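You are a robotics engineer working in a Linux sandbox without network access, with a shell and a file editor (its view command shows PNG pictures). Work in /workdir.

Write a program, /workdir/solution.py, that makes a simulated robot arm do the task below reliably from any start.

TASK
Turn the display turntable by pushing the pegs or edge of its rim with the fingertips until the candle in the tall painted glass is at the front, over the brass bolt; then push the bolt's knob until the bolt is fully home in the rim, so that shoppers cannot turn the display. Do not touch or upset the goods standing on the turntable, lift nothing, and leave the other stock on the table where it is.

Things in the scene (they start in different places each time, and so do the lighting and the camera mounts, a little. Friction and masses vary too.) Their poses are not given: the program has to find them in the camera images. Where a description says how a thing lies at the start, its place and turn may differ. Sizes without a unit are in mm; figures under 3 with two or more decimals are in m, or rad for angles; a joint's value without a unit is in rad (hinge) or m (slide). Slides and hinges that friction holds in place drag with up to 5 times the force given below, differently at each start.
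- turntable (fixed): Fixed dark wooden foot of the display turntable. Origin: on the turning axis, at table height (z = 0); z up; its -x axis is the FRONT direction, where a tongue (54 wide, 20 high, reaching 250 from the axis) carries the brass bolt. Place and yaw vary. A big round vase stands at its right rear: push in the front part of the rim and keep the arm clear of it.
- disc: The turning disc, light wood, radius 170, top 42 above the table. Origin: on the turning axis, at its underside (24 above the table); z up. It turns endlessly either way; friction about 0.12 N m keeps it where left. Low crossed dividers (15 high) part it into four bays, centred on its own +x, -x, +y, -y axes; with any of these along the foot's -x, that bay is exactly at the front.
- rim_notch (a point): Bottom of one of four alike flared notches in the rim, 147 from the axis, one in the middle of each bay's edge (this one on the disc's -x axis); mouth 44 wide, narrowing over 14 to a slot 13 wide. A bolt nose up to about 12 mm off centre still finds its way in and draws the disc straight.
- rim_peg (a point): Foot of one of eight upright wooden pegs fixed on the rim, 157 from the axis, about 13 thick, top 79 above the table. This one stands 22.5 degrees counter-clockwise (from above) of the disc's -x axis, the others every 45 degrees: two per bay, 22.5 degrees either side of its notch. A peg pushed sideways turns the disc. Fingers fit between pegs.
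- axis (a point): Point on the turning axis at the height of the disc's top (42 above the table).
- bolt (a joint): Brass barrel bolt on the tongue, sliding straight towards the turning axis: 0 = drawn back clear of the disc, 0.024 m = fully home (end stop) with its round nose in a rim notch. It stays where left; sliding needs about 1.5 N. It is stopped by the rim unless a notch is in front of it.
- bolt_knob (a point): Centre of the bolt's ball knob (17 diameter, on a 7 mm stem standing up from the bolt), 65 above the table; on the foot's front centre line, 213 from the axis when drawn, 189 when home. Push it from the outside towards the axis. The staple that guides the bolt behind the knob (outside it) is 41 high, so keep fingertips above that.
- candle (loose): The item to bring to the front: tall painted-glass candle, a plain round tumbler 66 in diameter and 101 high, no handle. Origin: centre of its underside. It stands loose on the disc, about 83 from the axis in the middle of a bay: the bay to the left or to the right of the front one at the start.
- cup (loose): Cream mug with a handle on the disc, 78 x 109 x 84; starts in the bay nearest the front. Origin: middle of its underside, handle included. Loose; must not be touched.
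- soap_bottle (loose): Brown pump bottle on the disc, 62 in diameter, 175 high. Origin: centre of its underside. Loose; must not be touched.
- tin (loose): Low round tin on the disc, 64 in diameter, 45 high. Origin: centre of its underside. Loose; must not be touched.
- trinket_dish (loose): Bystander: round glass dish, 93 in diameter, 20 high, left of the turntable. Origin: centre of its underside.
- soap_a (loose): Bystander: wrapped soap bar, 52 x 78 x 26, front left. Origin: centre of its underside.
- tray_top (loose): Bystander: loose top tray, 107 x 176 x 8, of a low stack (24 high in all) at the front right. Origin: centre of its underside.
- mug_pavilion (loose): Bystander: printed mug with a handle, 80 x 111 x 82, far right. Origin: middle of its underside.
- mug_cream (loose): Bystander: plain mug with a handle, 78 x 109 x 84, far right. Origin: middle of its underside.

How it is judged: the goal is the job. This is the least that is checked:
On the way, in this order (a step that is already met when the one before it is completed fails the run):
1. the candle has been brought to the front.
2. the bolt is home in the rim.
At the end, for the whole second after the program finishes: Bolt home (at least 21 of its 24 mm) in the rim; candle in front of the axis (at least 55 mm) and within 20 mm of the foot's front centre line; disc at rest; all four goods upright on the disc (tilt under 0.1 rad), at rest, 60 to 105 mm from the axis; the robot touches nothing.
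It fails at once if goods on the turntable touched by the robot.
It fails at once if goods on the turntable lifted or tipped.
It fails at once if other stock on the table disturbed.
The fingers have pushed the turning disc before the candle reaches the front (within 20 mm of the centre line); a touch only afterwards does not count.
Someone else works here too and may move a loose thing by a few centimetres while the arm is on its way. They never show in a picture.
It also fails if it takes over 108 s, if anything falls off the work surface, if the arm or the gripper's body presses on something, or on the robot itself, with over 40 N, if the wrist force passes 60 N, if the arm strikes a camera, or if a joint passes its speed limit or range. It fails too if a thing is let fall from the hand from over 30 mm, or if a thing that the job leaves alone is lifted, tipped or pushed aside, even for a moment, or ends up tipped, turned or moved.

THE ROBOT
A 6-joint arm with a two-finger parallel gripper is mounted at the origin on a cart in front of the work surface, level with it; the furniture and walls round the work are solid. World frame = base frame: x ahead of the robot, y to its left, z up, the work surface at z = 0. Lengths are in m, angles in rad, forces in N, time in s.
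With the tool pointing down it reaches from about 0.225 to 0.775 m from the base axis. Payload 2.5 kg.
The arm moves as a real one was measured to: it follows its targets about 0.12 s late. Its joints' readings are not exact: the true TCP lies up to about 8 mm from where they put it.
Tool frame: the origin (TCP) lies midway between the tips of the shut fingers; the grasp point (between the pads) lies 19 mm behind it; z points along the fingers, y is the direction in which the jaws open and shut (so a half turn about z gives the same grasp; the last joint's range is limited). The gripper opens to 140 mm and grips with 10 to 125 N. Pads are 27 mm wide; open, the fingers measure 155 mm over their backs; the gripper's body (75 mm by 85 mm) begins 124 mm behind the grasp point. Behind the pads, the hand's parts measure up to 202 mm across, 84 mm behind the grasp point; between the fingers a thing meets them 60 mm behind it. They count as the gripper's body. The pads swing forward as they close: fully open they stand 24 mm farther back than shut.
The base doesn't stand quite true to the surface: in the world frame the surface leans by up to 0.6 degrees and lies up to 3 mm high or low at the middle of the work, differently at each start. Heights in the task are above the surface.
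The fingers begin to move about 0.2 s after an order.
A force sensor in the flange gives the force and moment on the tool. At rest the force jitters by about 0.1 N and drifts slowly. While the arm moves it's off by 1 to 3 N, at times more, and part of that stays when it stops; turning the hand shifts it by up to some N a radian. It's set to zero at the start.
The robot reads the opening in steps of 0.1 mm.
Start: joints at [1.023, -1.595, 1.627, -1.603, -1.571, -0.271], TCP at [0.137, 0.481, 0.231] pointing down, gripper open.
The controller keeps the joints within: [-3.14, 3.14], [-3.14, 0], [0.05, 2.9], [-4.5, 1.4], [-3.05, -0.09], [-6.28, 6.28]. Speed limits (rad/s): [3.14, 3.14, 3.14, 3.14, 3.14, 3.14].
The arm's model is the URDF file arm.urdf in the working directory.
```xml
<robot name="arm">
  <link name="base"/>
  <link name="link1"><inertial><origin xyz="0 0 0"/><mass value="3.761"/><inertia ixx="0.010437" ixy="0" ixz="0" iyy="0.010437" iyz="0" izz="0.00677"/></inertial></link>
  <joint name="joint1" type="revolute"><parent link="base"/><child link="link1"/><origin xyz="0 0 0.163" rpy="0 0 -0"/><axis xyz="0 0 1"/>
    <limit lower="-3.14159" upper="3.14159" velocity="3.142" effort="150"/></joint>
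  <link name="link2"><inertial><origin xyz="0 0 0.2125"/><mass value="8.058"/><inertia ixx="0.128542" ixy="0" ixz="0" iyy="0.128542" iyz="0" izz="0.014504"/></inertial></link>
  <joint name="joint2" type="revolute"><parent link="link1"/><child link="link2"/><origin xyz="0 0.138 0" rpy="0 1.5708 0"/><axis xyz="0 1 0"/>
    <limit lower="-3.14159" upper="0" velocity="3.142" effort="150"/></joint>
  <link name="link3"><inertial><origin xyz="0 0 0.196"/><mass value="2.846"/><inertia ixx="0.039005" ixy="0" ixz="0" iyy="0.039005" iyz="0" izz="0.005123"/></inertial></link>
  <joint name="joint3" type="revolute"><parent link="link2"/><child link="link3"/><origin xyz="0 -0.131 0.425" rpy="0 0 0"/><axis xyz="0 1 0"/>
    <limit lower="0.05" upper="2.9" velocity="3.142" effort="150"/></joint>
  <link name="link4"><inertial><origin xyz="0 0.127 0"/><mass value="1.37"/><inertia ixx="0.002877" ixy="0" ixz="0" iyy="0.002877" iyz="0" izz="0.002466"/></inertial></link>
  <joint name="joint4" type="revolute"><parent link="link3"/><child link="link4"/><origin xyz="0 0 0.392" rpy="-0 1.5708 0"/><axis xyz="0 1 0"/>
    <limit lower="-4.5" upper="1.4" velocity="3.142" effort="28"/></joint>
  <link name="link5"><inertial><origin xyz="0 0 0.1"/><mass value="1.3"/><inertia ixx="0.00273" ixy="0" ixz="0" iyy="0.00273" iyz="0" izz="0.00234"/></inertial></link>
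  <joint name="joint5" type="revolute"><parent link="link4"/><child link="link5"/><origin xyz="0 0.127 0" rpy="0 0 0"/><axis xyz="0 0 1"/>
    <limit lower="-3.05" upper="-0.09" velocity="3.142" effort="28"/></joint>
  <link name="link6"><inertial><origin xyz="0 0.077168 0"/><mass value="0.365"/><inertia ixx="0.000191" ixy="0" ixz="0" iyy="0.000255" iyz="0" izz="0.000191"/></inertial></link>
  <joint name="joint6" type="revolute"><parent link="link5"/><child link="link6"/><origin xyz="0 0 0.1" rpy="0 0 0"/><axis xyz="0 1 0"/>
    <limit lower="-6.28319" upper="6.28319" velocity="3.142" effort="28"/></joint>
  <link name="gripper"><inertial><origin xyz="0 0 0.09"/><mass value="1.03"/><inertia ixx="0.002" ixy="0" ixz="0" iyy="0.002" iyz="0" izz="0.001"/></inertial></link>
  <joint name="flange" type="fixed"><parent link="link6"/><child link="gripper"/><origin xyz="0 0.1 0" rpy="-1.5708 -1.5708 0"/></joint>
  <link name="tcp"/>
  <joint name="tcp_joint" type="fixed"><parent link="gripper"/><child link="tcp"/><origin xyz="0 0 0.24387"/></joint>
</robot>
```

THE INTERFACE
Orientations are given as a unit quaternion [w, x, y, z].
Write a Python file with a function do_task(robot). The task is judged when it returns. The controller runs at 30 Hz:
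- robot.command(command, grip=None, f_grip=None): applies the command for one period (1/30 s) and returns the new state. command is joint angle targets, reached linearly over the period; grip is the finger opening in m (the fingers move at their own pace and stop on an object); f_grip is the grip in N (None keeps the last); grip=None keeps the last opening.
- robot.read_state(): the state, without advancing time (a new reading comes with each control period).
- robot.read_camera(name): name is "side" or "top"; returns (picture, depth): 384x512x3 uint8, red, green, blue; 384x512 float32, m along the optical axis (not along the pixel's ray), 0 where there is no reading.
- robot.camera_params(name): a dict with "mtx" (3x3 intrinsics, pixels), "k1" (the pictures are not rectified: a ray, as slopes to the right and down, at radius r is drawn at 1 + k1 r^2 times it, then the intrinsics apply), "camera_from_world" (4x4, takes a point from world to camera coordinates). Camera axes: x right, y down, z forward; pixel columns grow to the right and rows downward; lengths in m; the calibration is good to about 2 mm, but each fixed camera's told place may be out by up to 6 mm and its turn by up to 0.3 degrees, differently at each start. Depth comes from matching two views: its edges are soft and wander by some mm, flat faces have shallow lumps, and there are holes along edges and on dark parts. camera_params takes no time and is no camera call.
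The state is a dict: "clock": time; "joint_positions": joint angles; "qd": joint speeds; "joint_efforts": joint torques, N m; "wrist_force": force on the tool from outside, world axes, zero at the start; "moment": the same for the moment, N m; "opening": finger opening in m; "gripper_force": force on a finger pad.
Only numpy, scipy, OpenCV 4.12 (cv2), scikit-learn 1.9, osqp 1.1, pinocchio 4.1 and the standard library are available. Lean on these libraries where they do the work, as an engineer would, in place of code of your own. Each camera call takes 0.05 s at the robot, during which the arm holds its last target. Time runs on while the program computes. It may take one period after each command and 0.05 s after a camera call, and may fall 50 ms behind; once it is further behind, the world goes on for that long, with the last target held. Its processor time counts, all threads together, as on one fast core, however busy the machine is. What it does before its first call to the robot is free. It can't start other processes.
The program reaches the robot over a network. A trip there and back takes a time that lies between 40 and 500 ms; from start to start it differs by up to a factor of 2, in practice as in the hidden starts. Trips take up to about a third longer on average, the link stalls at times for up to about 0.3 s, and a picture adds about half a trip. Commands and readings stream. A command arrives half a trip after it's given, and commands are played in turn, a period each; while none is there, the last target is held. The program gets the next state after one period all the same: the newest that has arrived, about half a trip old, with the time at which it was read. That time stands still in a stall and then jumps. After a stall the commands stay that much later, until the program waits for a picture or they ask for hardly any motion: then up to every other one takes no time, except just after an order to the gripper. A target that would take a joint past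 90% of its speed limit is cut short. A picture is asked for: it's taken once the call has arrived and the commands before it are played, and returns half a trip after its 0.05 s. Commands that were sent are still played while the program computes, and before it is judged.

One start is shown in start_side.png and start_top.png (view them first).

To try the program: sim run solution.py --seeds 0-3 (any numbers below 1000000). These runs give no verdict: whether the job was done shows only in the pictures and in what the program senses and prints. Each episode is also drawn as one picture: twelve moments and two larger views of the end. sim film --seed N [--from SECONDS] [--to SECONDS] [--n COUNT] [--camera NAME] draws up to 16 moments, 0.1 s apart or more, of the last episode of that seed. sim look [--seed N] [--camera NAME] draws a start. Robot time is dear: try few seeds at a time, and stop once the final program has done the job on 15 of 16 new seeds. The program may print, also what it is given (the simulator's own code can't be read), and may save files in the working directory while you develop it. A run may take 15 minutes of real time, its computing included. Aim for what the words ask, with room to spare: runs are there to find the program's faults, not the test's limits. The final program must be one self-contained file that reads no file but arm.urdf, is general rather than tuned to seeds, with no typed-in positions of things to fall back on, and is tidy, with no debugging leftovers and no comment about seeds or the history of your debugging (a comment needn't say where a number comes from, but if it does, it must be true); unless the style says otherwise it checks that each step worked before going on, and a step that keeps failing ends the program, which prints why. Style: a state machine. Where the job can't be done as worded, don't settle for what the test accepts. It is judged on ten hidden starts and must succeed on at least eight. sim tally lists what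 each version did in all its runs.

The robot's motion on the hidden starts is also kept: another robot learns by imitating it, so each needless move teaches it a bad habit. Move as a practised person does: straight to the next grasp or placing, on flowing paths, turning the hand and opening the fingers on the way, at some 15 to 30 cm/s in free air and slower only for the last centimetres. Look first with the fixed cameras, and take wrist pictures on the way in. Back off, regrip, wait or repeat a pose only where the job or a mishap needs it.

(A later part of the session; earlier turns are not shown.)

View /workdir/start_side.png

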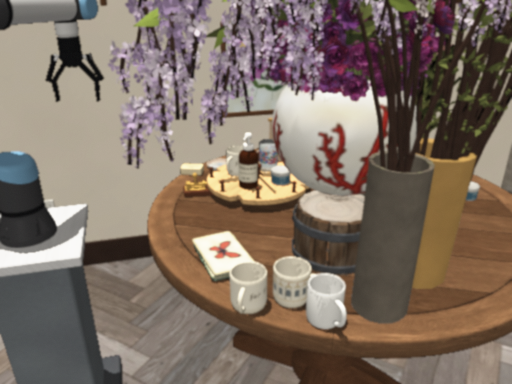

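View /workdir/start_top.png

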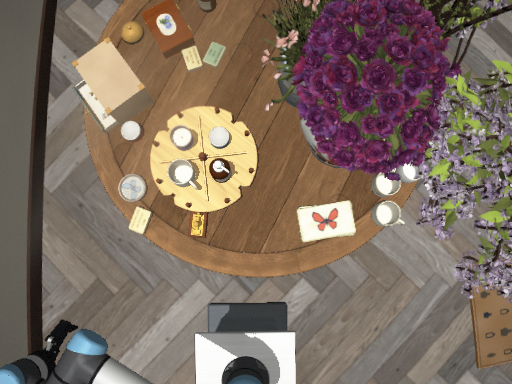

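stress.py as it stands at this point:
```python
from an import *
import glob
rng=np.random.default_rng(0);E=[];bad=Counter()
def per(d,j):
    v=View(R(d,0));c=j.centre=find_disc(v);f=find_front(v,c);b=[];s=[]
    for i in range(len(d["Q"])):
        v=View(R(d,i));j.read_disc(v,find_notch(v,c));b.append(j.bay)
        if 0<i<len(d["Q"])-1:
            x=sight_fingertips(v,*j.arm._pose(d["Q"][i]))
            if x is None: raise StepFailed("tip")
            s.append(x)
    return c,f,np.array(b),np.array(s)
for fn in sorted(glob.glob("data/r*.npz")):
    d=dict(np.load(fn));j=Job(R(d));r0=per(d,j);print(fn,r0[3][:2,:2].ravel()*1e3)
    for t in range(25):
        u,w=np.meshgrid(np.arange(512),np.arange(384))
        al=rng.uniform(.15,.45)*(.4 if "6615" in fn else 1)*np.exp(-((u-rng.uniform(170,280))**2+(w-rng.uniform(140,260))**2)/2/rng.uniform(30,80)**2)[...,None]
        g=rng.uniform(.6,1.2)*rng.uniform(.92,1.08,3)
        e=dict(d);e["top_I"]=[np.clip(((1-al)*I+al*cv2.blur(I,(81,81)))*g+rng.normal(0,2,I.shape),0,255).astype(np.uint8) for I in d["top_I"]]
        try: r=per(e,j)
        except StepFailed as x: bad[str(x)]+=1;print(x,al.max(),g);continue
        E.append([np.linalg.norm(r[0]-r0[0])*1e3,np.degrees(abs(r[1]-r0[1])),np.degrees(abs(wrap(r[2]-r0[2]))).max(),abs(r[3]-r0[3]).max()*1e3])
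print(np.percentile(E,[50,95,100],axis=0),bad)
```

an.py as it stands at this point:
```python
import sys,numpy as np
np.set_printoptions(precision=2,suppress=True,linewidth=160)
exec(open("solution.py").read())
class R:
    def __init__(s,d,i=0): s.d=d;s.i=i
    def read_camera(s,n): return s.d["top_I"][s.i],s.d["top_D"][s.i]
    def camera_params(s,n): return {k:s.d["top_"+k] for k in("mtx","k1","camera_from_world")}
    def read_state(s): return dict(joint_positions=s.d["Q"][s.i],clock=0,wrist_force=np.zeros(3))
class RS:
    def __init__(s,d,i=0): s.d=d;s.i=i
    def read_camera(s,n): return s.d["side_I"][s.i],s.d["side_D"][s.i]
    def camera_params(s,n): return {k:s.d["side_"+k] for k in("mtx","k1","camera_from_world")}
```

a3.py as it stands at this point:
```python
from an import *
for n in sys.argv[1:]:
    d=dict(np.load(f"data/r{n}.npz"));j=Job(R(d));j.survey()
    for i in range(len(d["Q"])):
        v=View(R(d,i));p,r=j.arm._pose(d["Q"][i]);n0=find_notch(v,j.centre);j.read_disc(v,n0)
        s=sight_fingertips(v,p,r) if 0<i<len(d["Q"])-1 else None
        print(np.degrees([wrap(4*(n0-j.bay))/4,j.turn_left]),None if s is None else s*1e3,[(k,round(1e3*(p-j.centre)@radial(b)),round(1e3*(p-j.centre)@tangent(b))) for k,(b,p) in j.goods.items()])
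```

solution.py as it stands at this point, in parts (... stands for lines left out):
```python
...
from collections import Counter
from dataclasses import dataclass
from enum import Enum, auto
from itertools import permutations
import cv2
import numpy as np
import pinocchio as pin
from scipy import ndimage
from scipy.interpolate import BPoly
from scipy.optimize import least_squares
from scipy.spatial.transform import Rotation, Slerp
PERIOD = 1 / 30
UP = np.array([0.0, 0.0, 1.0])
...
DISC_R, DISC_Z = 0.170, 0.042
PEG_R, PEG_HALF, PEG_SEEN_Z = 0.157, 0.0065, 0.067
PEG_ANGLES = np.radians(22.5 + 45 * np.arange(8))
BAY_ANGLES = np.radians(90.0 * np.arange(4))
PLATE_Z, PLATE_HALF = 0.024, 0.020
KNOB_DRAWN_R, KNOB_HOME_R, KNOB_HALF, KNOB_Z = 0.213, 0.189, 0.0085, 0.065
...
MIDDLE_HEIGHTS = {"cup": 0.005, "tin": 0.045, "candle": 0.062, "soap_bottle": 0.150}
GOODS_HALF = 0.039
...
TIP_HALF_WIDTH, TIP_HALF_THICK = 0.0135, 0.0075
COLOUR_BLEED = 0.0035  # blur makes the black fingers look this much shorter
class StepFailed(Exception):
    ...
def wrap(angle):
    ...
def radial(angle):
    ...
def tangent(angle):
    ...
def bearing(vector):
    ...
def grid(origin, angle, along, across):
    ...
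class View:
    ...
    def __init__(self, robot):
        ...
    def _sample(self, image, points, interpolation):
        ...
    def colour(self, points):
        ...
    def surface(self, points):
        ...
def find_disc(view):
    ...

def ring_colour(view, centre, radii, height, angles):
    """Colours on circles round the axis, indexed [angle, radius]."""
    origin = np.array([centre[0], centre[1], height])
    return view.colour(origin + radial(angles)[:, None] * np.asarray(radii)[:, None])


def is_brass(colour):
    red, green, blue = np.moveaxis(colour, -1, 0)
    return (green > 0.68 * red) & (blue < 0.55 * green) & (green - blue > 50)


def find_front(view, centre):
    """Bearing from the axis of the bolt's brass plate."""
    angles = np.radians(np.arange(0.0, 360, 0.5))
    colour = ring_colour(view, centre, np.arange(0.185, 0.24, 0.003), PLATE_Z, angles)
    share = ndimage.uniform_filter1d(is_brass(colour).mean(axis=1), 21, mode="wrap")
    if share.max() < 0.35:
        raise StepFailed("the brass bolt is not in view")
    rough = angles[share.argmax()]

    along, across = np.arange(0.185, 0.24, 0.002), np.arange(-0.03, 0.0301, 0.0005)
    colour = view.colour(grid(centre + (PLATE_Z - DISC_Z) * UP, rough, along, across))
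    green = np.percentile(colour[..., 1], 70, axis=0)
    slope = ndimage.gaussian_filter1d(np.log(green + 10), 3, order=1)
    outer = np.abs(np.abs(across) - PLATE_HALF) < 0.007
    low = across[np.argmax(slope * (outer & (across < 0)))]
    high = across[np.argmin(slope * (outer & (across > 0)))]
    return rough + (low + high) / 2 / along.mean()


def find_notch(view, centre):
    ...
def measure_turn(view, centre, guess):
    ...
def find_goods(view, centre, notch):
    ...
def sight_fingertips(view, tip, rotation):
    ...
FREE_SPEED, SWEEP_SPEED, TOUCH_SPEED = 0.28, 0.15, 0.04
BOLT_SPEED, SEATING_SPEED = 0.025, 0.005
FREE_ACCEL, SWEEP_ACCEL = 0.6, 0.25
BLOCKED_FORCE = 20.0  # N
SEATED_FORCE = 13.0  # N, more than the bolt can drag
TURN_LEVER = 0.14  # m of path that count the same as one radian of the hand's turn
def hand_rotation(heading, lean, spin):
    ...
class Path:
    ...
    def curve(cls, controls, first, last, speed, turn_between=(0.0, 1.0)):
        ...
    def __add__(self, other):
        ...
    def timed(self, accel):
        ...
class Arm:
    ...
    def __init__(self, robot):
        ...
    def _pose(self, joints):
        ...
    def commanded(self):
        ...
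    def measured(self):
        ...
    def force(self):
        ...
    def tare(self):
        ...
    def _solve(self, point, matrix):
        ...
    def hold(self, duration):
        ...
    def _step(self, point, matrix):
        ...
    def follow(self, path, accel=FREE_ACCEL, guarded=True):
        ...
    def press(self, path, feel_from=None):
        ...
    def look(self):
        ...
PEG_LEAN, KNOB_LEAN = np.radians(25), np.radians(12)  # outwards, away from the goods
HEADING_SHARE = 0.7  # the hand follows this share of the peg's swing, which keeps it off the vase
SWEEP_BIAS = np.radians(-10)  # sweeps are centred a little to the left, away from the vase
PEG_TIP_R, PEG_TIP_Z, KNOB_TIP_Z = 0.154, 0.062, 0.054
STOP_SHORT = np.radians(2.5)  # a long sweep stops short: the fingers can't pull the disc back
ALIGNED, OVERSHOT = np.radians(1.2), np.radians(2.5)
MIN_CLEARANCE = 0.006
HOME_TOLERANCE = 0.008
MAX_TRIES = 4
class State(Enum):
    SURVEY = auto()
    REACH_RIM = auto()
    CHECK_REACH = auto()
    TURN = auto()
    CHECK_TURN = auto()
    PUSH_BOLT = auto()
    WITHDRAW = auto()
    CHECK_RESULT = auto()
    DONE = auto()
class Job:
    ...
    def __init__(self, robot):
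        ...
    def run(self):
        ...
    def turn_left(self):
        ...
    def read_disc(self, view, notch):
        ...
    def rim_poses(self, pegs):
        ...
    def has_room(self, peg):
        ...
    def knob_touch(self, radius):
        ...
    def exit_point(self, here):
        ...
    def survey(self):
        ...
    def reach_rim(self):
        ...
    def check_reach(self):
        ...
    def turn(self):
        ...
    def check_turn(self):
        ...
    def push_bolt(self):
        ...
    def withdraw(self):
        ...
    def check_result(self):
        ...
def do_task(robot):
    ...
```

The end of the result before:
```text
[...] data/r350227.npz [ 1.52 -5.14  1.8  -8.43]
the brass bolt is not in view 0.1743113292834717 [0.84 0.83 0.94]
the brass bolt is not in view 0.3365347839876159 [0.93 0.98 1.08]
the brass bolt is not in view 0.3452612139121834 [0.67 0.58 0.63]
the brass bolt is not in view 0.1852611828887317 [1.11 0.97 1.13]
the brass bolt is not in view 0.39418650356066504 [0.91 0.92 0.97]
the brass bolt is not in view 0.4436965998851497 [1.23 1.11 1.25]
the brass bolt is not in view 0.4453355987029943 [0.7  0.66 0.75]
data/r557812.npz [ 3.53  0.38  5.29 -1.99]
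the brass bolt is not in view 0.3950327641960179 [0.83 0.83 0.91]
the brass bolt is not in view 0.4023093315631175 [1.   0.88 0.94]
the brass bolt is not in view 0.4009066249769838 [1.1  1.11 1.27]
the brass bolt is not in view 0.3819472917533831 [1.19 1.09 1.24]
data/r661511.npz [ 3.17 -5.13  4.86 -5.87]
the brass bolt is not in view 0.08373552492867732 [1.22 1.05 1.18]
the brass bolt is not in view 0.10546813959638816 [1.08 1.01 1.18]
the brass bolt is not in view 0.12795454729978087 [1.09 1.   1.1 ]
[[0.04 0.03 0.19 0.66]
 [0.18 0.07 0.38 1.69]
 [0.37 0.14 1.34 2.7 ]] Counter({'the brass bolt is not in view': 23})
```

```bash
cd /workdir; python3 - <<'E'
s=open("solution.py").read()
i=s.index("def is_brass");k=s.index("    along, across = np.arange(0.185")
s=s[:i]+'''def find_front(view, centre):
    """Bearing from the axis of the bolt's plate: a yellow strip on the robot's side of the disc."""
    angles = bearing(-centre) + np.radians(np.arange(-80.0, 80, 0.5))
    colour = ring_colour(view, centre, np.arange(0.18, 0.24, 0.003), PLATE_Z, angles)
    yellow = ndimage.uniform_filter1d(colour[..., 1] - colour[..., 2], 21, axis=0)
    yellow = np.percentile(yellow, 25, axis=1)
    if yellow.max() - np.median(yellow) < 15:
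        raise StepFailed("the brass bolt is not in view")
    rough = angles[yellow.argmax()]

'''+s[k:]
open("solution.py","w").write(s)
E
python3 stress.py | tail -5
cat solution.py > fault.py; cat >> fault.py <<'E'
STOP_SHORT = np.radians(-7)
_w = Job.withdraw; _n=[0]
def _w2(self):
    _n[0]+=1
    if _n[0]==1: self.bolt_home=False
    return _w(self)
Job.withdraw=_w2
E
cat rec.py >> fault.py; sim run fault.py --seeds 10-11
```

```text
data/r557812.npz [ 3.53  0.38  5.29 -1.99]
data/r661511.npz [ 3.17 -5.13  4.86 -5.87]
[[0.04 0.03 0.19 0.67]
 [0.18 0.07 0.38 1.68]
 [0.37 0.1  1.34 2.7 ]] Counter()
seed 10: ran (26.62 s)
  peaks (forces smoothed over 0.04 s; joint_speed as a share of its limit): {'wrist_N': 26.45, 'joint_speed': 0.49}
  printed:
    The candle needs a turn of -116 degrees.
    The candle's bay is -7.7 degrees short of the front.
    The candle's bay is 0.3 degrees short of the front.
    The push ended -2.8 mm from the expected stop, at 20 N.
    The bolt's end stop was not felt where it should be.
    The push ended -2.9 mm from the expected stop, at 18 N.
    Done: bolt home, candle 83 mm in front of the axis and 1 mm off the centre line.
    saved 435795
seed 11: ran (23.84 s)
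  peaks (forces smoothed over 0.04 s; joint_speed as a share of its limit): {'wrist_N': 30.82, 'joint_speed': 0.44}
  printed:
    The candle needs a turn of -62 degrees.
    The candle's bay is -7.4 degrees short of the front.
    The candle's bay is 0.2 degrees short of the front.
    The push ended -1.5 mm from the expected stop, at 21 N.
    The bolt's end stop was not felt where it should be.
    The push ended -1.1 mm from the expected stop, at 23 N.
    Done: bolt home, candle 81 mm in front of the axis and 3 mm off the centre line.
    saved 456900
seed 10 drawn, picture: /workdir/pics/film_16_10.png
seed 11 drawn, picture: /workdir/pics/film_16_11.png
2 run
```

View /workdir/pics/film_16_10.png

```bash
cd /workdir; cat solution.py; cat > clear.py <<'E'
from an import *
import glob
# clearance of the thin finger (box) to the drawn knob and to the pegs during the swing, in the camera's frame
for fn in sorted(glob.glob("data/r*.npz")):
    if any(k in fn for k in("226372","350227")): continue
    d=dict(np.load(fn));j=Job(R(d));j.survey();L=d["log"];last=len(d["Q"])-(3 if len(d["Q"])>5 else 2)
    j.arm.offset=sight_fingertips(View(R(d,last)),*j.arm._pose(d["Q"][last]))
    def dist(l,P,r):
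        p,Rr=j.arm._pose(l[7:13]);x=Rr.inv().apply(np.atleast_2d(P)-p)
        a=np.linalg.norm(np.maximum(abs(x-[0,0,-.017])-[.0135,.0075,.017],0),axis=1)
        b=np.linalg.norm(np.maximum(abs(x-[0,0,-.055])-[.0135,.014,.022],0),axis=1)
        return (np.minimum(a,b).min()-r)*1e3,p
    knob=j.centre+.213*radial(j.front)+.023*UP;pegs=j.centre+PEG_R*radial(j.front+PEG_ANGLES)+.03*UP
    pre=min(dist(l,knob,.0085)[0] for l in L[L[:,0]<d["T"][last]])
    S=L[(L[:,0]>d["T"][last])][:75:4]
    print("knob before swing",round(pre),"\n knob",[round(dist(l,knob,.0085)[0]) for l in S],"\n pegs",[round(dist(l,pegs,.007)[0]) for l in S])
E
python3 clear.py | grep -v candle
```

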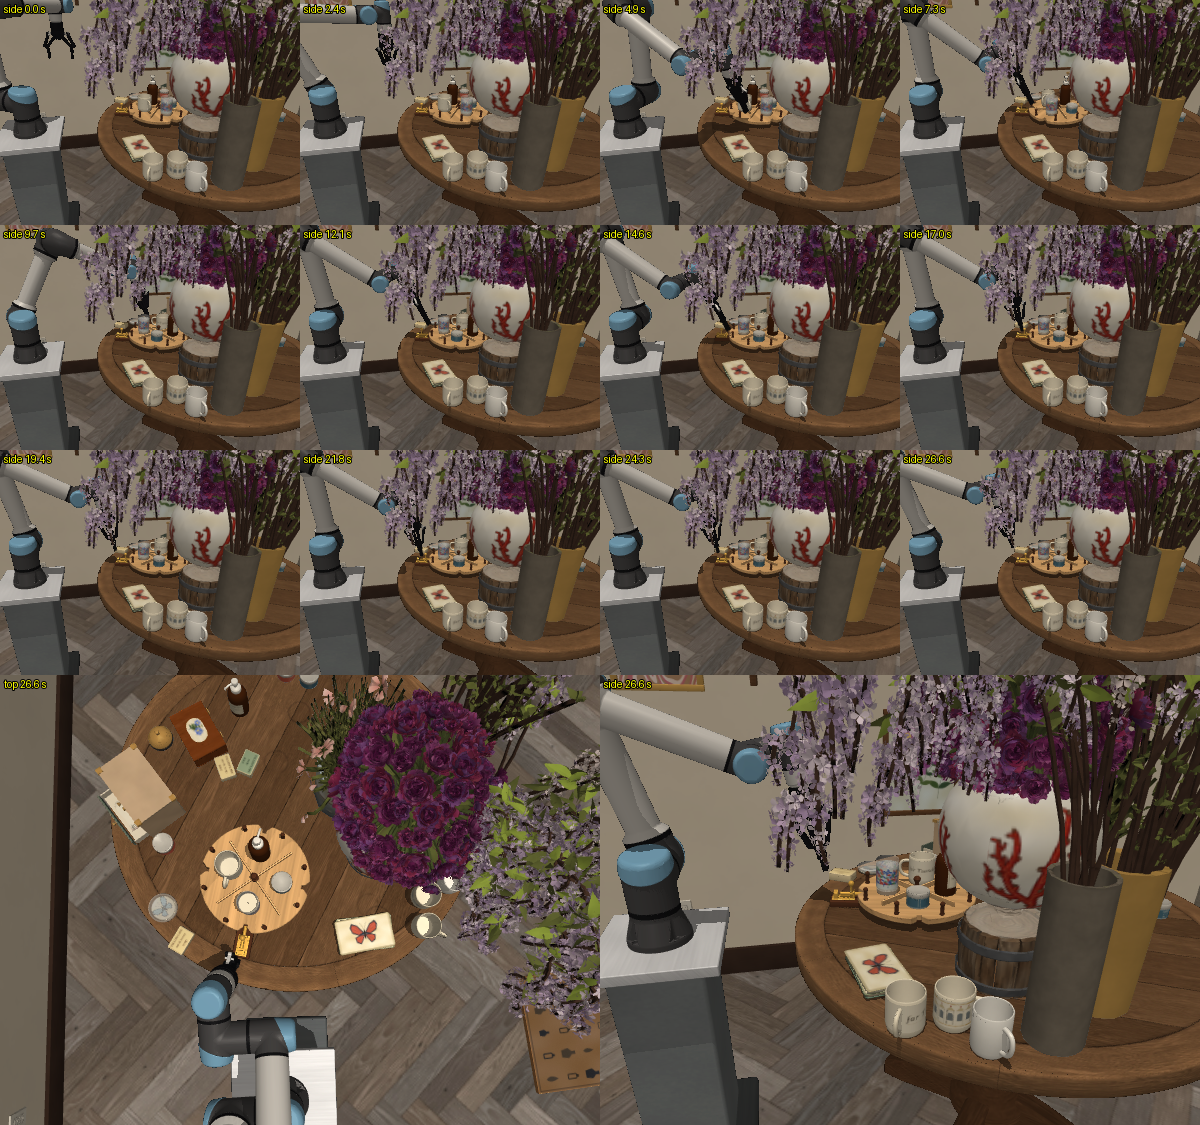

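```text
"""Turn the display turntable until the candle is at the front, then push the bolt home.

The top camera finds the disc, its pegs, the bolt and the goods. The shut fingers push one peg
along its circle in a single sweep, then swing behind the knob and push it to its end stop.
The camera also sights the fingertips, which cancels the errors of its mount and of the arm.
"""
from collections import Counter
from dataclasses import dataclass
from enum import Enum, auto
from itertools import permutations

import cv2
import numpy as np
import pinocchio as pin
from scipy import ndimage
from scipy.interpolate import BPoly
from scipy.optimize import least_squares
from scipy.spatial.transform import Rotation, Slerp

PERIOD = 1 / 30
UP = np.array([0.0, 0.0, 1.0])

# Turntable: radii from its axis, heights above the table (m).
DISC_R, DISC_Z = 0.170, 0.042
PEG_R, PEG_HALF, PEG_SEEN_Z = 0.157, 0.0065, 0.067
PEG_ANGLES = np.radians(22.5 + 45 * np.arange(8))
BAY_ANGLES = np.radians(90.0 * np.arange(4))
PLATE_Z, PLATE_HALF = 0.024, 0.020
KNOB_DRAWN_R, KNOB_HOME_R, KNOB_HALF, KNOB_Z = 0.213, 0.189, 0.0085, 0.065
# Height above the disc of what the camera sees in the middle of each of the goods.
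MIDDLE_HEIGHTS = {"cup": 0.005, "tin": 0.045, "candle": 0.062, "soap_bottle": 0.150}
GOODS_HALF = 0.039

# Half sizes of the shut fingertips (m).
TIP_HALF_WIDTH, TIP_HALF_THICK = 0.0135, 0.0075
COLOUR_BLEED = 0.0035  # blur makes the black fingers look this much shorter


class StepFailed(Exception):
    """A step did not work; the message says why."""


def wrap(angle):
    return (angle + np.pi) % (2 * np.pi) - np.pi


def radial(angle):
    """Level unit vector(s) at the given world bearing."""
    return np.stack([np.cos(angle), np.sin(angle), np.zeros_like(angle)], axis=-1)


def tangent(angle):
    return radial(angle + np.pi / 2)


def bearing(vector):
    return np.arctan2(vector[..., 1], vector[..., 0])


def grid(origin, angle, along, across):
    """Level grid of points: first index along the bearing `angle`, second across it."""
    return origin + along[:, None, None] * radial(angle) + across[None, :, None] * tangent(angle)


# ---------------------------------------------------------------------------- perception

class View:
    """One picture of the top camera, sampled at world points."""

    def __init__(self, robot):
        picture, self.depth = robot.read_camera("top")
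        self.picture = picture.astype(np.float32)
        params = robot.camera_params("top")
        self.mtx, self.k1 = np.asarray(params["mtx"]), float(params["k1"])
        pose = np.asarray(params["camera_from_world"])
        self.rotation, self.shift = pose[:3, :3], pose[:3, 3]
        self.eye = -self.rotation.T @ self.shift

    def _sample(self, image, points, interpolation):
        local = points @ self.rotation.T + self.shift
        slopes = local[..., :2] / local[..., 2:]
        slopes *= 1 + self.k1 * np.sum(slopes ** 2, axis=-1, keepdims=True)
        pixels = (slopes @ self.mtx[:2, :2].T + self.mtx[:2, 2]).astype(np.float32)
        return cv2.remap(image, pixels, None, interpolation), local[..., 2]

    def colour(self, points):
        """Colour seen along the rays through a 2-D array of points."""
        return self._sample(self.picture, points, cv2.INTER_LINEAR)[0]

    def surface(self, points):
        """Where the rays through a 2-D array of points meet the scene (NaN if unknown)."""
        depth, distance = self._sample(self.depth, points, cv2.INTER_NEAREST)
        scale = np.where(depth > 0, depth / distance, np.nan)
        return self.eye + (points - self.eye) * scale[..., None]


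def find_disc(view):
    """Centre of the disc's top: a light, raised circle within reach, refined on its edge."""
    step = 0.006
    points = grid(DISC_Z * UP, 0.0, np.arange(0.2, 1.1, step), np.arange(-0.6, 0.6, step))
    height = view.surface(points)[..., 2]
    red = view.colour(points)[..., 0]
    table_red = np.median(red[np.abs(height) < 0.015])
    mask = (height > 0.022) & (height < 0.25) & (red > 1.2 * table_red)
    radius = np.hypot(*np.mgrid[-34:35, -34:35]) * step
    inside, ring = radius < DISC_R, (radius > DISC_R) & (radius < 0.2)
    score = cv2.filter2D(mask.astype(np.float32), -1, inside / inside.sum() - ring / ring.sum(),
                         borderType=cv2.BORDER_CONSTANT)
    if score.max() < 0.4:
        raise StepFailed("the turntable's disc is not in view")
    centre = points[np.unravel_index(score.argmax(), score.shape)]

    spokes = radial(np.radians(np.arange(0.0, 360, 2)))
    radii = DISC_R + np.arange(-0.016, 0.016, 0.0005)
    red = view.colour(centre + spokes[:, None] * radii[:, None])[..., 0]
    slope = ndimage.gaussian_filter1d(red, 3, axis=1, order=1)
    edge = spokes[:, :2] * radii[slope.argmin(axis=1), None]
    fit = least_squares(lambda c: np.linalg.norm(edge - c[:2], axis=1) - c[2], [0, 0, DISC_R],
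                        loss="cauchy", f_scale=0.001)
    if abs(fit.x[2] - DISC_R) > 0.006:
        raise StepFailed("the round thing found is not of the disc's size")
    return centre + [fit.x[0], fit.x[1], 0]


def ring_colour(view, centre, radii, height, angles):
    """Colours on circles round the axis, indexed [angle, radius]."""
    origin = np.array([centre[0], centre[1], height])
    return view.colour(origin + radial(angles)[:, None] * np.asarray(radii)[:, None])


def find_front(view, centre):
    """Bearing from the axis of the bolt's plate: a yellow strip on the robot's side of the disc."""
    angles = bearing(-centre) + np.radians(np.arange(-80.0, 80, 0.5))
    colour = ring_colour(view, centre, np.arange(0.18, 0.24, 0.003), PLATE_Z, angles)
    yellow = ndimage.uniform_filter1d(colour[..., 1] - colour[..., 2], 21, axis=0)
    yellow = np.percentile(yellow, 25, axis=1)
    if yellow.max() - np.median(yellow) < 15:
        raise StepFailed("the brass bolt is not in view")
    rough = angles[yellow.argmax()]

    along, across = np.arange(0.185, 0.24, 0.002), np.arange(-0.03, 0.0301, 0.0005)
    colour = view.colour(grid(centre + (PLATE_Z - DISC_Z) * UP, rough, along, across))
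    green = np.percentile(colour[..., 1], 70, axis=0)
    slope = ndimage.gaussian_filter1d(np.log(green + 10), 3, order=1)
    outer = np.abs(np.abs(across) - PLATE_HALF) < 0.007
    low = across[np.argmax(slope * (outer & (across < 0)))]
    high = across[np.argmin(slope * (outer & (across > 0)))]
    return rough + (low + high) / 2 / along.mean()


def find_notch(view, centre):
    """Rough bearing of one of the four notches, which are dark gaps in the light rim."""
    angles = np.radians(np.arange(360.0))
    red = ring_colour(view, centre, [0.163, 0.166], DISC_Z, angles)[..., 0].mean(axis=1)
    notches = ndimage.uniform_filter1d(red.reshape(4, 90).mean(axis=0), 9, mode="wrap")
    return angles[notches.argmin()]


def measure_turn(view, centre, guess):
    """Bearing of the bay that is near `guess`, from the pegs that the arm leaves in view."""
    offsets = np.radians(np.arange(-22.5, 22.5, 0.25))
    angles = (guess + PEG_ANGLES[:, None] + offsets).ravel()
    red = ring_colour(view, centre, PEG_R + np.array([-0.003, 0, 0.003]), PEG_SEEN_Z, angles)
    red = np.log(red[..., 0].mean(axis=1) + 10)
    darkness = ndimage.black_tophat(red, 41, mode="wrap").reshape(8, -1)
    smooth = ndimage.uniform_filter1d(darkness, 17, axis=1, mode="wrap")
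    # Notches are dark too, but only pegs show in both the even and the odd sectors.
    peak = np.minimum(smooth[0::2].sum(axis=0), smooth[1::2].sum(axis=0)).argmax()
    near = np.abs(offsets - offsets[peak]) < np.radians(5)
    found = []
    for profile in darkness[smooth[:, peak] > 0.35]:
        weight = np.clip(profile[near] - 0.5 * profile[near].max(), 0, 0.25 * profile[near].max())
        found.append(np.average(offsets[near], weights=weight))
    agreeing = [angle for angle in found if abs(angle - np.median(found)) < np.radians(1.2)]
    if len(agreeing) < 3:
        raise StepFailed("too few pegs are in view to measure the disc's turn")
    return guess + np.mean(agreeing)


def find_goods(view, centre, notch):
    """Name -> (bearing of its bay, place on the disc), told apart by the height in the middle."""
    span = np.arange(-0.18, 0.18, 0.003)
    cloud = view.surface(grid(centre, 0.0, span, span)).reshape(-1, 3) - centre
    radius = np.hypot(cloud[:, 0], cloud[:, 1])
    cloud[:, 2] -= np.median(cloud[(radius > 0.13) & (radius < 0.16), 2])
    cloud = cloud[(radius > 0.025) & (radius < 0.145)]
    places, heights = [], []
    for bay in notch + BAY_ANGLES:
        raised = cloud[(np.abs(wrap(bearing(cloud) - bay)) < np.pi / 4) & (cloud[:, 2] > 0.028), :2]
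        if len(raised) < 20:
            raise StepFailed("a bay of the turntable looks empty")
        place = raised.mean(axis=0)
        nearest = np.argsort(np.linalg.norm(cloud[:, :2] - place, axis=1))[:100]
        places.append(centre + np.append(place, 0))
        heights.append(np.median(cloud[nearest, 2]))
    layouts = [dict(zip(MIDDLE_HEIGHTS, order)) for order in permutations(range(4))]
    best = min((bays for bays in layouts if (bays["candle"] - bays["cup"]) % 2),
               key=lambda bays: sum((heights[i] - MIDDLE_HEIGHTS[n]) ** 2 for n, i in bays.items()))
    return {name: (notch + BAY_ANGLES[i], places[i]) for name, i in best.items()}


def sight_fingertips(view, tip, rotation):
    """Level shift from `tip` to where the leaning fingertips are seen, or None if they are not."""
    width, across, forward = rotation.as_matrix().T
    corner = tip + TIP_HALF_WIDTH * width * np.sign(width[2])
    ray = corner - view.eye
    along = ray * forward[2] / ray[2] - forward  # up the fingers, as the camera sees them
    along /= np.linalg.norm(along)
    a, b = np.mgrid[-32:33, -32:33][..., None] * 0.001
    shifts = a * along + b * across
    colour = view.colour(corner + shifts)
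    colour -= colour[colour[..., 0] <= np.percentile(colour[..., 0], 10)].mean(axis=0)  # glare
    red, _, blue = np.moveaxis(colour, -1, 0)
    # The fingers are a neutral black, whereas wood stays warm even in shadow.
    black = np.interp(red - blue, [7, 22], [1, 0]) * (red < 75)
    a, b = np.mgrid[-12:13, -12:13] * 0.001
    finger = (a >= 0) & (np.abs(b) < TIP_HALF_THICK)
    template = finger / finger.sum() - ~finger / (~finger).sum()
    score = cv2.filter2D(black, -1, template)[12:-12, 12:-12]
    if score.max() < 0.45:
        return None
    return shifts[12:-12, 12:-12][score > score.max() - 0.03].mean(axis=0) - COLOUR_BLEED * along


# -------------------------------------------------------------------------------- motion

FREE_SPEED, SWEEP_SPEED, TOUCH_SPEED = 0.28, 0.15, 0.04
BOLT_SPEED, SEATING_SPEED = 0.025, 0.005
FREE_ACCEL, SWEEP_ACCEL = 0.6, 0.25
BLOCKED_FORCE = 20.0  # N
SEATED_FORCE = 13.0  # N, more than the bolt can drag
TURN_LEVER = 0.14  # m of path that count the same as one radian of the hand's turn


def hand_rotation(heading, lean, spin):
    """Fingers down, the hand leaning towards `heading`; at spin 0 the jaws lie across it."""
    return Rotation.from_euler("ZYZ", np.stack(
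        np.broadcast_arrays(heading, np.pi + lean, spin), axis=-1))


@dataclass
class Path:
    """Closely spaced fingertip poses, each with its top speed."""
    points: np.ndarray
    rotations: Rotation
    speeds: np.ndarray

    @classmethod
    def curve(cls, controls, first, last, speed, turn_between=(0.0, 1.0)):
        """Bezier curve; the hand turns from `first` to `last` over the given part of it."""
        share = np.linspace(0, 1, 150)
        points = BPoly(np.array(controls)[:, None], [0, 1])(share)
        turn = np.interp(share, turn_between, [0, 1])
        rotations = Slerp([0, 1], Rotation.concatenate([first, last]))(turn ** 2 * (3 - 2 * turn))
        return cls(points, rotations, np.full(len(share), speed))

    def __add__(self, other):
        return Path(np.vstack([self.points, other.points[1:]]),
                    Rotation.concatenate([self.rotations, other.rotations[1:]]),
                    np.append(self.speeds, other.speeds[1:]))

    def timed(self, accel):
        """One pose per control period, from rest to rest, slowing for bends."""
        moves = np.diff(self.points, axis=0)
        turns = (self.rotations[1:] * self.rotations[:-1].inv()).as_rotvec()
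        steps = np.hstack([moves, TURN_LEVER * turns])
        lengths = np.linalg.norm(steps, axis=1) + 1e-9
        bends = np.linalg.norm(np.diff(steps / lengths[:, None], axis=0), axis=1) / lengths[1:]
        limit = np.minimum(self.speeds ** 2, np.pad(accel / (bends + 1e-9), 1))
        gain = 2 * accel * np.append(0, np.cumsum(lengths))
        limit = np.minimum.accumulate(limit - gain) + gain
        limit = np.minimum.accumulate((limit + gain)[::-1])[::-1] - gain
        speeds = np.sqrt(np.maximum(limit, 1e-12))
        times = np.append(0, np.cumsum(2 * lengths / (speeds[1:] + speeds[:-1])))
        ticks = np.linspace(0, times[-1], int(times[-1] / PERIOD) + 2)[1:]
        points = np.column_stack([np.interp(ticks, times, axis) for axis in self.points.T])
        return zip(points, Slerp(times, self.rotations)(ticks).as_matrix())


class Arm:
    """Streams fingertip paths to the robot, fingers shut, and watches the wrist force."""

    def __init__(self, robot):
        self.model = pin.buildModelFromUrdf("arm.urdf")
        self.data = self.model.createData()
        self.frame = self.model.getFrameId("tcp")
        self.robot = robot
        self.state = robot.read_state()
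        self.target = np.array(self.state["joint_positions"])
        self.force_zero = np.zeros(3)
        self.offset = np.zeros(3)  # where the camera sees the tips, less where the joints put them

    def _pose(self, joints):
        pin.framesForwardKinematics(self.model, self.data, np.asarray(joints))
        placement = self.data.oMf[self.frame]
        return placement.translation + self.offset, Rotation.from_matrix(placement.rotation.copy())

    def commanded(self):
        return self._pose(self.target)

    def measured(self):
        return self._pose(self.state["joint_positions"])

    @property
    def force(self):
        return np.linalg.norm(self.state["wrist_force"] - self.force_zero)

    def tare(self):
        self.force_zero = np.array(self.state["wrist_force"])

    def _solve(self, point, matrix):
        goal, joints = pin.SE3(matrix, point - self.offset), self.target.copy()
        for _ in range(10):
            pin.framesForwardKinematics(self.model, self.data, joints)
            error = pin.log6(self.data.oMf[self.frame].actInv(goal)).vector
            if np.linalg.norm(error) < 1e-6:
                break
            jacobian = pin.computeFrameJacobian(self.model, self.data, joints, self.frame)
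            joints += np.linalg.lstsq(jacobian, error, rcond=1e-3)[0]
        room = np.minimum(joints - self.model.lowerPositionLimit,
                          self.model.upperPositionLimit - joints)
        too_fast = np.abs(joints - self.target) > 0.9 * self.model.velocityLimit * PERIOD
        if np.linalg.norm(error) > 1e-4 or room.min() < 0.03 or too_fast.any():
            raise StepFailed("the path is beyond the arm's reach or speed")
        return joints

    def hold(self, duration):
        for _ in range(round(duration / PERIOD)):
            self.state = self.robot.command(self.target, grip=0.0, f_grip=60.0)

    def _step(self, point, matrix):
        self.target = self._solve(point, matrix)
        self.hold(PERIOD)

    def follow(self, path, accel=FREE_ACCEL, guarded=True):
        for point, matrix in path.timed(accel):
            self._step(point, matrix)
            if guarded and self.force > BLOCKED_FORCE:
                raise StepFailed("something blocks the hand")

    def press(self, path, feel_from=None):
        """Follow the path until it meets a stop; the sensor is zeroed on passing `feel_from`."""
        feeling = feel_from is None
        for point, matrix in path.timed(FREE_ACCEL):
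            self._step(point, matrix)
            if feeling:
                if self.force > SEATED_FORCE:
                    return
            elif self.force > BLOCKED_FORCE:
                raise StepFailed("something blocks the hand")
            elif np.linalg.norm(point - feel_from) < 0.001:
                feeling = True
                self.tare()

    def look(self):
        """Picture with the arm at its target."""
        self.hold(0.1)
        view = View(self.robot)
        self.state = self.robot.read_state()
        return view


# ------------------------------------------------------------------------- state machine

PEG_LEAN, KNOB_LEAN = np.radians(25), np.radians(12)  # outwards, away from the goods
HEADING_SHARE = 0.7  # the hand follows this share of the peg's swing, which keeps it off the vase
SWEEP_BIAS = np.radians(-10)  # sweeps are centred a little to the left, away from the vase
PEG_TIP_R, PEG_TIP_Z, KNOB_TIP_Z = 0.154, 0.062, 0.054
STOP_SHORT = np.radians(2.5)  # a long sweep stops short: the fingers can't pull the disc back
ALIGNED, OVERSHOT = np.radians(1.2), np.radians(2.5)
MIN_CLEARANCE = 0.006
HOME_TOLERANCE = 0.008
MAX_TRIES = 4


class State(Enum):
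    SURVEY = auto()
    REACH_RIM = auto()
    CHECK_REACH = auto()
    TURN = auto()
    CHECK_TURN = auto()
    PUSH_BOLT = auto()
    WITHDRAW = auto()
    CHECK_RESULT = auto()
    DONE = auto()


class Job:
    """One method per state; each returns the next state or raises StepFailed."""

    def __init__(self, robot):
        self.robot = robot
        self.arm = Arm(robot)
        self.centre = None  # of the disc's top
        self.front = None  # bearing of the bolt from the axis
        self.bay = None  # bearing of the candle's bay
        self.goods = None
        self.sense = 1.0  # +1 when turning counter-clockwise
        self.peg = None  # the pushed peg's angle from the candle's bay
        self.spin = 0.0  # which way round the hand is held at the rim
        self.on_peg = False
        self.reach_offset = None  # the arm's offset where the sweep began
        self.bolt_home = False

    def run(self):
        state, tries = State.SURVEY, Counter()
        while state is not State.DONE:
            tries[state] += 1
            if tries[state] > MAX_TRIES * (2 if state in (State.TURN, State.CHECK_TURN) else 1):
                raise StepFailed(f"{state.name} keeps failing")
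            state = getattr(self, state.name.lower())()

    # Geometry

    @property
    def turn_left(self):
        return wrap(self.front - self.bay)

    def read_disc(self, view, notch):
        """Update the disc's turn and the goods, given the rough bearing of any notch."""
        self.goods = find_goods(view, self.centre, measure_turn(view, self.centre, notch))
        self.bay = self.goods["candle"][0]

    def rim_poses(self, pegs):
        """Fingertip pose(s) touching the trailing side of a peg at the given bearing(s)."""
        to_base = bearing(-self.centre)
        heading = to_base + HEADING_SHARE * wrap(pegs - to_base)
        points = (self.centre + PEG_R * radial(pegs) + (PEG_TIP_Z - DISC_Z) * UP
                  + (PEG_TIP_R - PEG_R) * radial(heading)
                  - self.sense * (PEG_HALF + TIP_HALF_THICK) * tangent(heading))
        return points, hand_rotation(heading, PEG_LEAN, self.spin)

    def has_room(self, peg):
        """Whether the fingers keep clear of the goods while they push this peg."""
        behind = self.bay + peg - self.sense * np.radians(8)
        corner = self.centre + (PEG_TIP_R - TIP_HALF_WIDTH) * radial(behind)
        return all(np.linalg.norm(corner - place) > GOODS_HALF + MIN_CLEARANCE
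                   for _, place in self.goods.values())

    def knob_touch(self, radius):
        """Fingertip point at which the back of the finger touches the knob at this radius."""
        reach = ((KNOB_HALF + TIP_HALF_THICK) / np.cos(KNOB_LEAN)
                 - (KNOB_Z - KNOB_TIP_Z) * np.tan(KNOB_LEAN))
        return self.centre + (radius + reach) * radial(self.front) + (KNOB_TIP_Z - DISC_Z) * UP

    def exit_point(self, here):
        """Control point that takes the fingers up and out of the rim, away from the peg."""
        side = bearing(here - self.centre)
        return here + 0.04 * UP + 0.04 * radial(side) - self.sense * 0.015 * tangent(side)

    # States

    def survey(self):
        view = View(self.robot)
        try:
            self.centre = find_disc(view)
            self.front = find_front(view, self.centre)
            self.read_disc(view, find_notch(view, self.centre))
        except StepFailed as reason:
            print(f"Survey failed: {reason}.")
            return State.SURVEY
        print(f"The candle needs a turn of {np.degrees(self.turn_left):+.0f} degrees.")
        return State.REACH_RIM

    def reach_rim(self):
        """Come in just above the gap behind the peg whose sweep lies nearest the robot."""
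        here, held = self.arm.commanded()
        at_turntable = self.peg is not None
        controls = [here, self.exit_point(here)] if at_turntable else [here]
        turn = self.turn_left
        self.sense, self.on_peg = np.copysign(1.0, turn), False
        middle = bearing(-self.centre) + SWEEP_BIAS
        off_middle = {peg: abs(wrap(self.bay + peg + turn / 2 - middle)) for peg in PEG_ANGLES}
        usable = [peg for peg in PEG_ANGLES if off_middle[peg] < np.pi / 4 and self.has_room(peg)]
        if not usable:
            raise StepFailed("the goods stand too close to the front pegs")
        self.peg = min(usable, key=off_middle.get)
        gap = self.bay + self.peg - self.sense * np.radians(12)
        if (self.rim_poses(gap)[1].inv() * held).as_matrix()[1, 1] < 0:
            self.spin = np.pi - self.spin
        point, rotation = self.rim_poses(gap)
        hover = point + 0.014 * radial(gap) + 0.03 * UP
        if at_turntable:
            halfway = bearing(here + hover - 2 * self.centre)
            controls.append(self.centre + 2 * DISC_R * radial(halfway) + 0.1 * UP)
        controls += [hover + 0.08 * radial(gap) + 0.08 * UP, hover]
        self.arm.follow(Path.curve(controls, held, rotation, FREE_SPEED, (0.1, 1.0)))
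        return State.CHECK_REACH

    def check_reach(self):
        """Sight the fingertips, and see whether anything was moved meanwhile."""
        view = self.arm.look()
        if self.arm.state["opening"] > 0.003:
            raise StepFailed("the fingers did not shut")
        self.arm.tare()
        shift = sight_fingertips(view, *self.arm.measured())
        if shift is None:
            print("The fingertips are not seen at the rim; going by the joints.")
        else:
            self.arm.offset += shift
        self.reach_offset = self.arm.offset.copy()
        self.read_disc(view, self.bay)
        if not self.has_room(self.peg):
            print("One of the goods now stands too close to the peg.")
            return State.REACH_RIM
        return State.TURN

    def turn(self):
        """Push the peg along its circle, first dipping in behind it if need be."""
        here, held = self.arm.commanded()
        angle = self.sense * self.turn_left
        if angle > np.radians(15):
            angle -= STOP_SHORT
        swing = np.linspace(0 if self.on_peg else -np.radians(2.5), angle, 200)
        points, rotations = self.rim_poses(self.bay + self.peg + self.sense * swing)
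        if self.on_peg:
            end = here + points[-1] - points[0]
            path = Path.curve([here, end], held, held, TOUCH_SPEED)
        else:
            onward = (points[1] - points[0]) / np.linalg.norm(points[1] - points[0])
            dip = [here, points[0] - 0.02 * onward, points[0]]
            speeds = np.where(swing < np.radians(1.5), TOUCH_SPEED, SWEEP_SPEED)
            path = Path.curve(dip, held, rotations[0], SWEEP_SPEED) + Path(points, rotations, speeds)
        self.arm.follow(path, SWEEP_ACCEL)
        self.on_peg = True
        return State.CHECK_TURN

    def check_turn(self):
        view = self.arm.look()
        self.read_disc(view, find_notch(view, self.centre))
        shift = sight_fingertips(view, *self.arm.measured())
        if shift is not None:
            self.arm.offset += shift
        short = self.sense * self.turn_left
        print(f"The candle's bay is {np.degrees(short):.1f} degrees short of the front.")
        if -OVERSHOT < short < ALIGNED:
            return State.PUSH_BOLT
        return State.TURN if 0 < short < np.radians(8) else State.REACH_RIM

    def push_bolt(self):
        """Swing behind the knob, flat of the finger first, and push until the end stop is felt."""
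        # The knob lies between the two places at which the fingertips were sighted.
        self.arm.offset = (self.arm.offset + self.reach_offset) / 2
        here, held = self.arm.commanded()
        out = radial(self.front)
        rotation = min((hand_rotation(self.front, KNOB_LEAN, side * np.pi / 2) for side in (-1, 1)),
                       key=lambda option: (option * held.inv()).magnitude())
        behind, home = self.knob_touch(KNOB_DRAWN_R + 0.006), self.knob_touch(KNOB_HOME_R)
        nearly, beyond = home + 0.004 * out, home - 0.012 * out
        over = [self.exit_point(here), behind + 0.035 * out + 0.06 * UP] if self.on_peg else []
        swing = [here, *over, behind + 0.025 * out, behind]
        self.on_peg = False
        self.arm.press(Path.curve(swing, held, rotation, FREE_SPEED, (0.1, 0.85))
                       + Path.curve([behind, nearly], rotation, rotation, BOLT_SPEED)
                       + Path.curve([nearly, beyond], rotation, rotation, SEATING_SPEED),
                       feel_from=behind)
        # The end stop keeps pushing back, whereas a snag at the notch gives way.
        while True:
            self.arm.hold(0.2)
            here = self.arm.commanded()[0]
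            if self.arm.force > SEATED_FORCE or (here - beyond) @ out < 0.001:
                break
            self.arm.press(Path.curve([here, beyond], rotation, rotation, SEATING_SPEED))
        short = (self.arm.measured()[0] - home) @ out
        self.bolt_home = self.arm.force > SEATED_FORCE and abs(short) < HOME_TOLERANCE
        print(f"The push ended {1000 * short:+.1f} mm from the expected stop, "
              f"at {self.arm.force:.0f} N.")
        return State.WITHDRAW

    def withdraw(self):
        here, held = self.arm.commanded()
        out = radial(bearing(here - self.centre))
        controls = [here, here + 0.025 * out + 0.005 * UP, here + 0.06 * out + 0.05 * UP]
        self.arm.follow(Path.curve(controls, held, held, FREE_SPEED), guarded=False)
        return State.CHECK_RESULT

    def check_result(self):
        view = self.arm.look()
        self.read_disc(view, find_notch(view, self.centre))
        if abs(self.turn_left) > (OVERSHOT if self.bolt_home else ALIGNED):
            print("The notch is not in line with the bolt.")
            return State.REACH_RIM
        if not self.bolt_home:
            print("The bolt's end stop was not felt where it should be.")
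            return State.PUSH_BOLT
        candle = self.goods["candle"][1] - self.centre
        ahead, aside = candle @ radial(self.front), abs(candle @ tangent(self.front))
        if ahead < 0.055 or aside > 0.020:
            raise StepFailed("the bolt is home, but the candle stands off the middle of its bay")
        print(f"Done: bolt home, candle {1000 * ahead:.0f} mm in front of the axis "
              f"and {1000 * aside:.0f} mm off the centre line.")
        return State.DONE


def do_task(robot):
    job = Job(robot)
    try:
        job.run()
    except StepFailed as reason:
        print(f"Giving up: {reason}.")
        if job.on_peg or job.arm.force > SEATED_FORCE:
            job.withdraw()
knob before swing 28 
 knob [178, 178, 178, 178, 173, 159, 138, 96, 62, 34, 19, 14, 15, 11, 6, 2, 0, -4, -7] 
 pegs [-1, -1, -1, 1, 9, 26, 50, 28, 31, 55, 75, 89, 94, 91, 87, 83, 81, 78, 75]
knob before swing 29 
 knob [50, 50, 50, 48, 43, 33, 28, 23, 22, 20, 21, 18, 12, 7, 3, 0, -3, -6, -8] 
 pegs [-2, -2, -2, 0, 10, 29, 47, 73, 89, 96, 99, 98, 92, 88, 84, 82, 79, 76, 73]
knob before swing 33 
 knob [51, 51, 51, 50, 47, 40, 29, 24, 21, 19, 19, 17, 15, 9, 4, 0, -3, -6, -8] 
 pegs [-1, -1, -1, 0, 3, 14, 35, 57, 79, 92, 97, 97, 95, 90, 86, 83, 80, 78, 75]
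knob before swing 32 
 knob [174, 174, 174, 172, 162, 134, 103, 79, 47, 24, 12, 13, 12, 6, 2, -1, -3, -7, -8] 
 pegs [2, 2, 2, 6, 21, 48, 27, 25, 39, 65, 83, 91, 92, 87, 84, 81, 79, 76, 73]
knob before swing 28 
 knob [52, 52, 52, 51, 50, 40, 31, 26, 23, 22, 21, 20, 19, 13, 7, 4, 1, -3, -6] 
 pegs [-1, -1, -1, 0, 2, 18, 35, 56, 76, 89, 97, 99, 98, 94, 88, 85, 83, 79, 77]
knob before swing 29 
 knob [53, 53, 53, 52, 47, 38, 31, 25, 23, 20, 20, 19, 17, 12, 5, 2, -2, -4, -8] 
 pegs [-2, -2, -2, 0, 8, 22, 39, 58, 73, 92, 95, 98, 97, 93, 87, 84, 80, 79, 75]
knob before swing 31 
 knob [54, 54, 53, 51, 43, 34, 27, 22, 20, 19, 18, 15, 8, 3, 0, -3, -6, -8, -8] 
 pegs [-3, -3, -3, 0, 13, 29, 50, 71, 89, 96, 97, 95, 89, 85, 82, 79, 76, 74, 72]
knob before swing 36 
 knob [53, 53, 53, 51, 49, 40, 29, 23, 21, 18, 16, 14, 13, 5, 0, -3, -5, -8, -8] 
 pegs [0, 0, 0, 1, 3, 16, 32, 54, 66, 90, 92, 93, 92, 84, 80, 77, 75, 72, 69]
```

```bash
cd /workdir; python3 - <<'E'
s=open("solution.py").read()
def rep(a,b):
    global s
    assert a in s,a
    s=s.replace(a,b)
i=s.index("class View");k=s.index("FREE_SPEED, SWEEP_SPEED")
s=s[:i]+s[i:k].replace("raise StepFailed","raise NotSeen")+s[k:]
rep('''says why."""
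''','''says why."""


class NotSeen(StepFailed):
    """A picture did not show what was looked for; another one may."""
''')
i=s.index("        try:\n            self.centre = find");k=s.index('        print(f"The candle needs')
s=s[:i]+'''        self.centre = find_disc(view)
        self.front = find_front(view, self.centre)
        self.read_disc(view)
'''+s[k:]
rep('''    def read_disc(self, view, notch):
        """Update the disc's turn and the goods, given the rough bearing of any notch."""
        self.goods = find_goods(view, self.centre, measure_turn(view, self.centre, notch))
''','''    def read_disc(self, view):
        """Update the disc's turn and the places of the goods."""
        notch = measure_turn(view, self.centre, find_notch(view, self.centre))
        self.goods = find_goods(view, self.centre, notch)
''')
rep("self.read_disc(view, find_notch(view, self.centre))","self.read_disc(view)")
rep("self.read_disc(view, self.bay)","self.read_disc(view)")
rep('''            state = getattr(self, state.name.lower())()
''','''            try:
                state = getattr(self, state.name.lower())()
            except NotSeen as reason:
                print(f"{state.name}: {reason}.")
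''')
rep("MAX_TRIES * (2 if state in (State.TURN, State.CHECK_TURN) else 1)","MAX_TRIES")
rep("MAX_TRIES = 4","MAX_TRIES = 5  # of each state")
rep("(cloud[:, 2] > 0.028), :2]","(cloud[:, 2] > 0.028)]")
rep('''        place = raised.mean(axis=0)
        nearest = np.argsort(np.linalg.norm(cloud[:, :2] - place, axis=1))[:100]
        places.append(centre + np.append(place, 0))
''','''        axes = np.array([radial(bay), tangent(bay)])
        place = np.percentile(raised @ axes.T, [4, 96], axis=0).mean(axis=0) @ axes
        nearest = np.argsort(np.linalg.norm((cloud - place)[:, :2], axis=1))[:100]
        places.append(centre + place)
''')
rep("turn_left","turn_to_go")
rep("# Notches are dark too, but only pegs show in both the even and the odd sectors.","# Notches are dark too, but only pegs show in both the even and the odd sectors.")
rep("which cancels the errors","which offsets the errors")
rep("GOODS_HALF = 0.039","GOODS_HALF = 0.039  # radius of the widest of them")
open("solution.py","w").write(s)
E
python3 stress.py | tail -3; python3 a3.py 661511 325372 347784 350227 435795| cut -c 1-200
cat > clear2.py <<'E'
from an import *
import itertools,builtins
class Rb:
    def __init__(s): s.q=np.array([1.0227,-1.5945,1.6272,-1.6035,-1.5708,-0.2713]);s.Q=[]
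    def read_state(s): return dict(joint_positions=s.q,wrist_force=np.zeros(3),opening=0.)
    def command(s,q,**k): s.q=q.copy();s.Q.append(s.q);return s.read_state()
H=np.array([[x*a,y*b,-z] for z,a,b in[(0,.0135,.0075),(.017,.0135,.0075),(.033,.0135,.014),(.05,.0135,.014),(.07,.019,.03),(.085,.019,.055),(.1,.019,.065),(.12,.019,.065),(.143,.0375,.065),(.17,.0375,.065),(.2,.04,.043),(.25,.04,.04),(.34,.06,.06)] for x in(-1,0,1) for y in(-1,0,1)])
def cyl(P,c,r,h): return np.hypot(np.maximum(np.linalg.norm((P-c)[:,:2],axis=1)-r,0),np.maximum(P[:,2]-h,0)).min()
out=[]
for x,y,yaw,t in itertools.product((.63,.73),(-.03,.12),(-23,0,23),(-133,-110,-88,-65,-47,47,65,88,110,133)):
    r=Rb();j=Job(r);j.centre=c=np.array([x,y,.042]);j.front=np.pi+np.radians(yaw);j.bay=j.front-np.radians(t);j.goods={}
    try:
        j.reach_rim();n=len(r.Q);j.turn();m=len(r.Q);j.reach_offset=np.zeros(3);j.push_bolt()
    except StepFailed as e: print("FAIL",x,y,yaw,t,e);continue
    def pts(Q): return np.vstack([(lambda p,R:p+R.apply(H))(*j.arm._pose(q)) for q in Q[::-2]])
    def goods(P,b): return min(cyl(P,c+.086*radial(b+a),rr,h) for a,rr,h in((0,.033,.143),(j.sense*np.pi/2-.18,.04,.126),(np.pi,.046,.217)))
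    A=pts(r.Q[:n]);B=pts(r.Q[m-2:]);P=pts(r.Q)
    out.append([goods(A,j.bay),min(cyl(A,c+PEG_R*radial(j.bay+a),.008,.079) for a in PEG_ANGLES),cyl(A,c+.213*radial(j.front),.009,.074),goods(B,j.front),np.linalg.norm(P-[.85,-.3,.33],axis=1).min()-.16,np.degrees(j.peg)/1e3])
print("goods/pegs/knob in approach, goods in swing, vase",np.min(out,0)*1e3,np.unique(np.array(out)[:,5]*1e3))
E
python3 clear2.py | grep -v "push ended"
```

```text
The candle needs a turn of -77 degrees.
goods/pegs/knob in approach, goods in swing, vase [ 19.39  36.23  23.61   0.   -58.74  22.5 ] [ 22.5  67.5 112.5 247.5 292.5 337.5]
Traceback (most recent call last):
  File "/workdir/stress.py", line 14, in <module>
    d=dict(np.load(fn));j=Job(R(d));r0=per(d,j);print(fn,r0[3][:2,:2].ravel()*1e3)
                                       ~~~^^^^^
  File "/workdir/stress.py", line 7, in per
    v=View(R(d,i));j.read_disc(v,find_notch(v,c));b.append(j.bay)
                   ~~~~~~~~~~~^^^^^^^^^^^^^^^^^^^
TypeError: Job.read_disc() takes 2 positional arguments but 3 were given
Traceback (most recent call last):
  File "/workdir/a3.py", line 5, in <module>
    v=View(R(d,i));p,r=j.arm._pose(d["Q"][i]);n0=find_notch(v,j.centre);j.read_disc(v,n0)
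                                                                        ~~~~~~~~~~~^^^^^^
TypeError: Job.read_disc() takes 2 positional arguments but 3 were given
```

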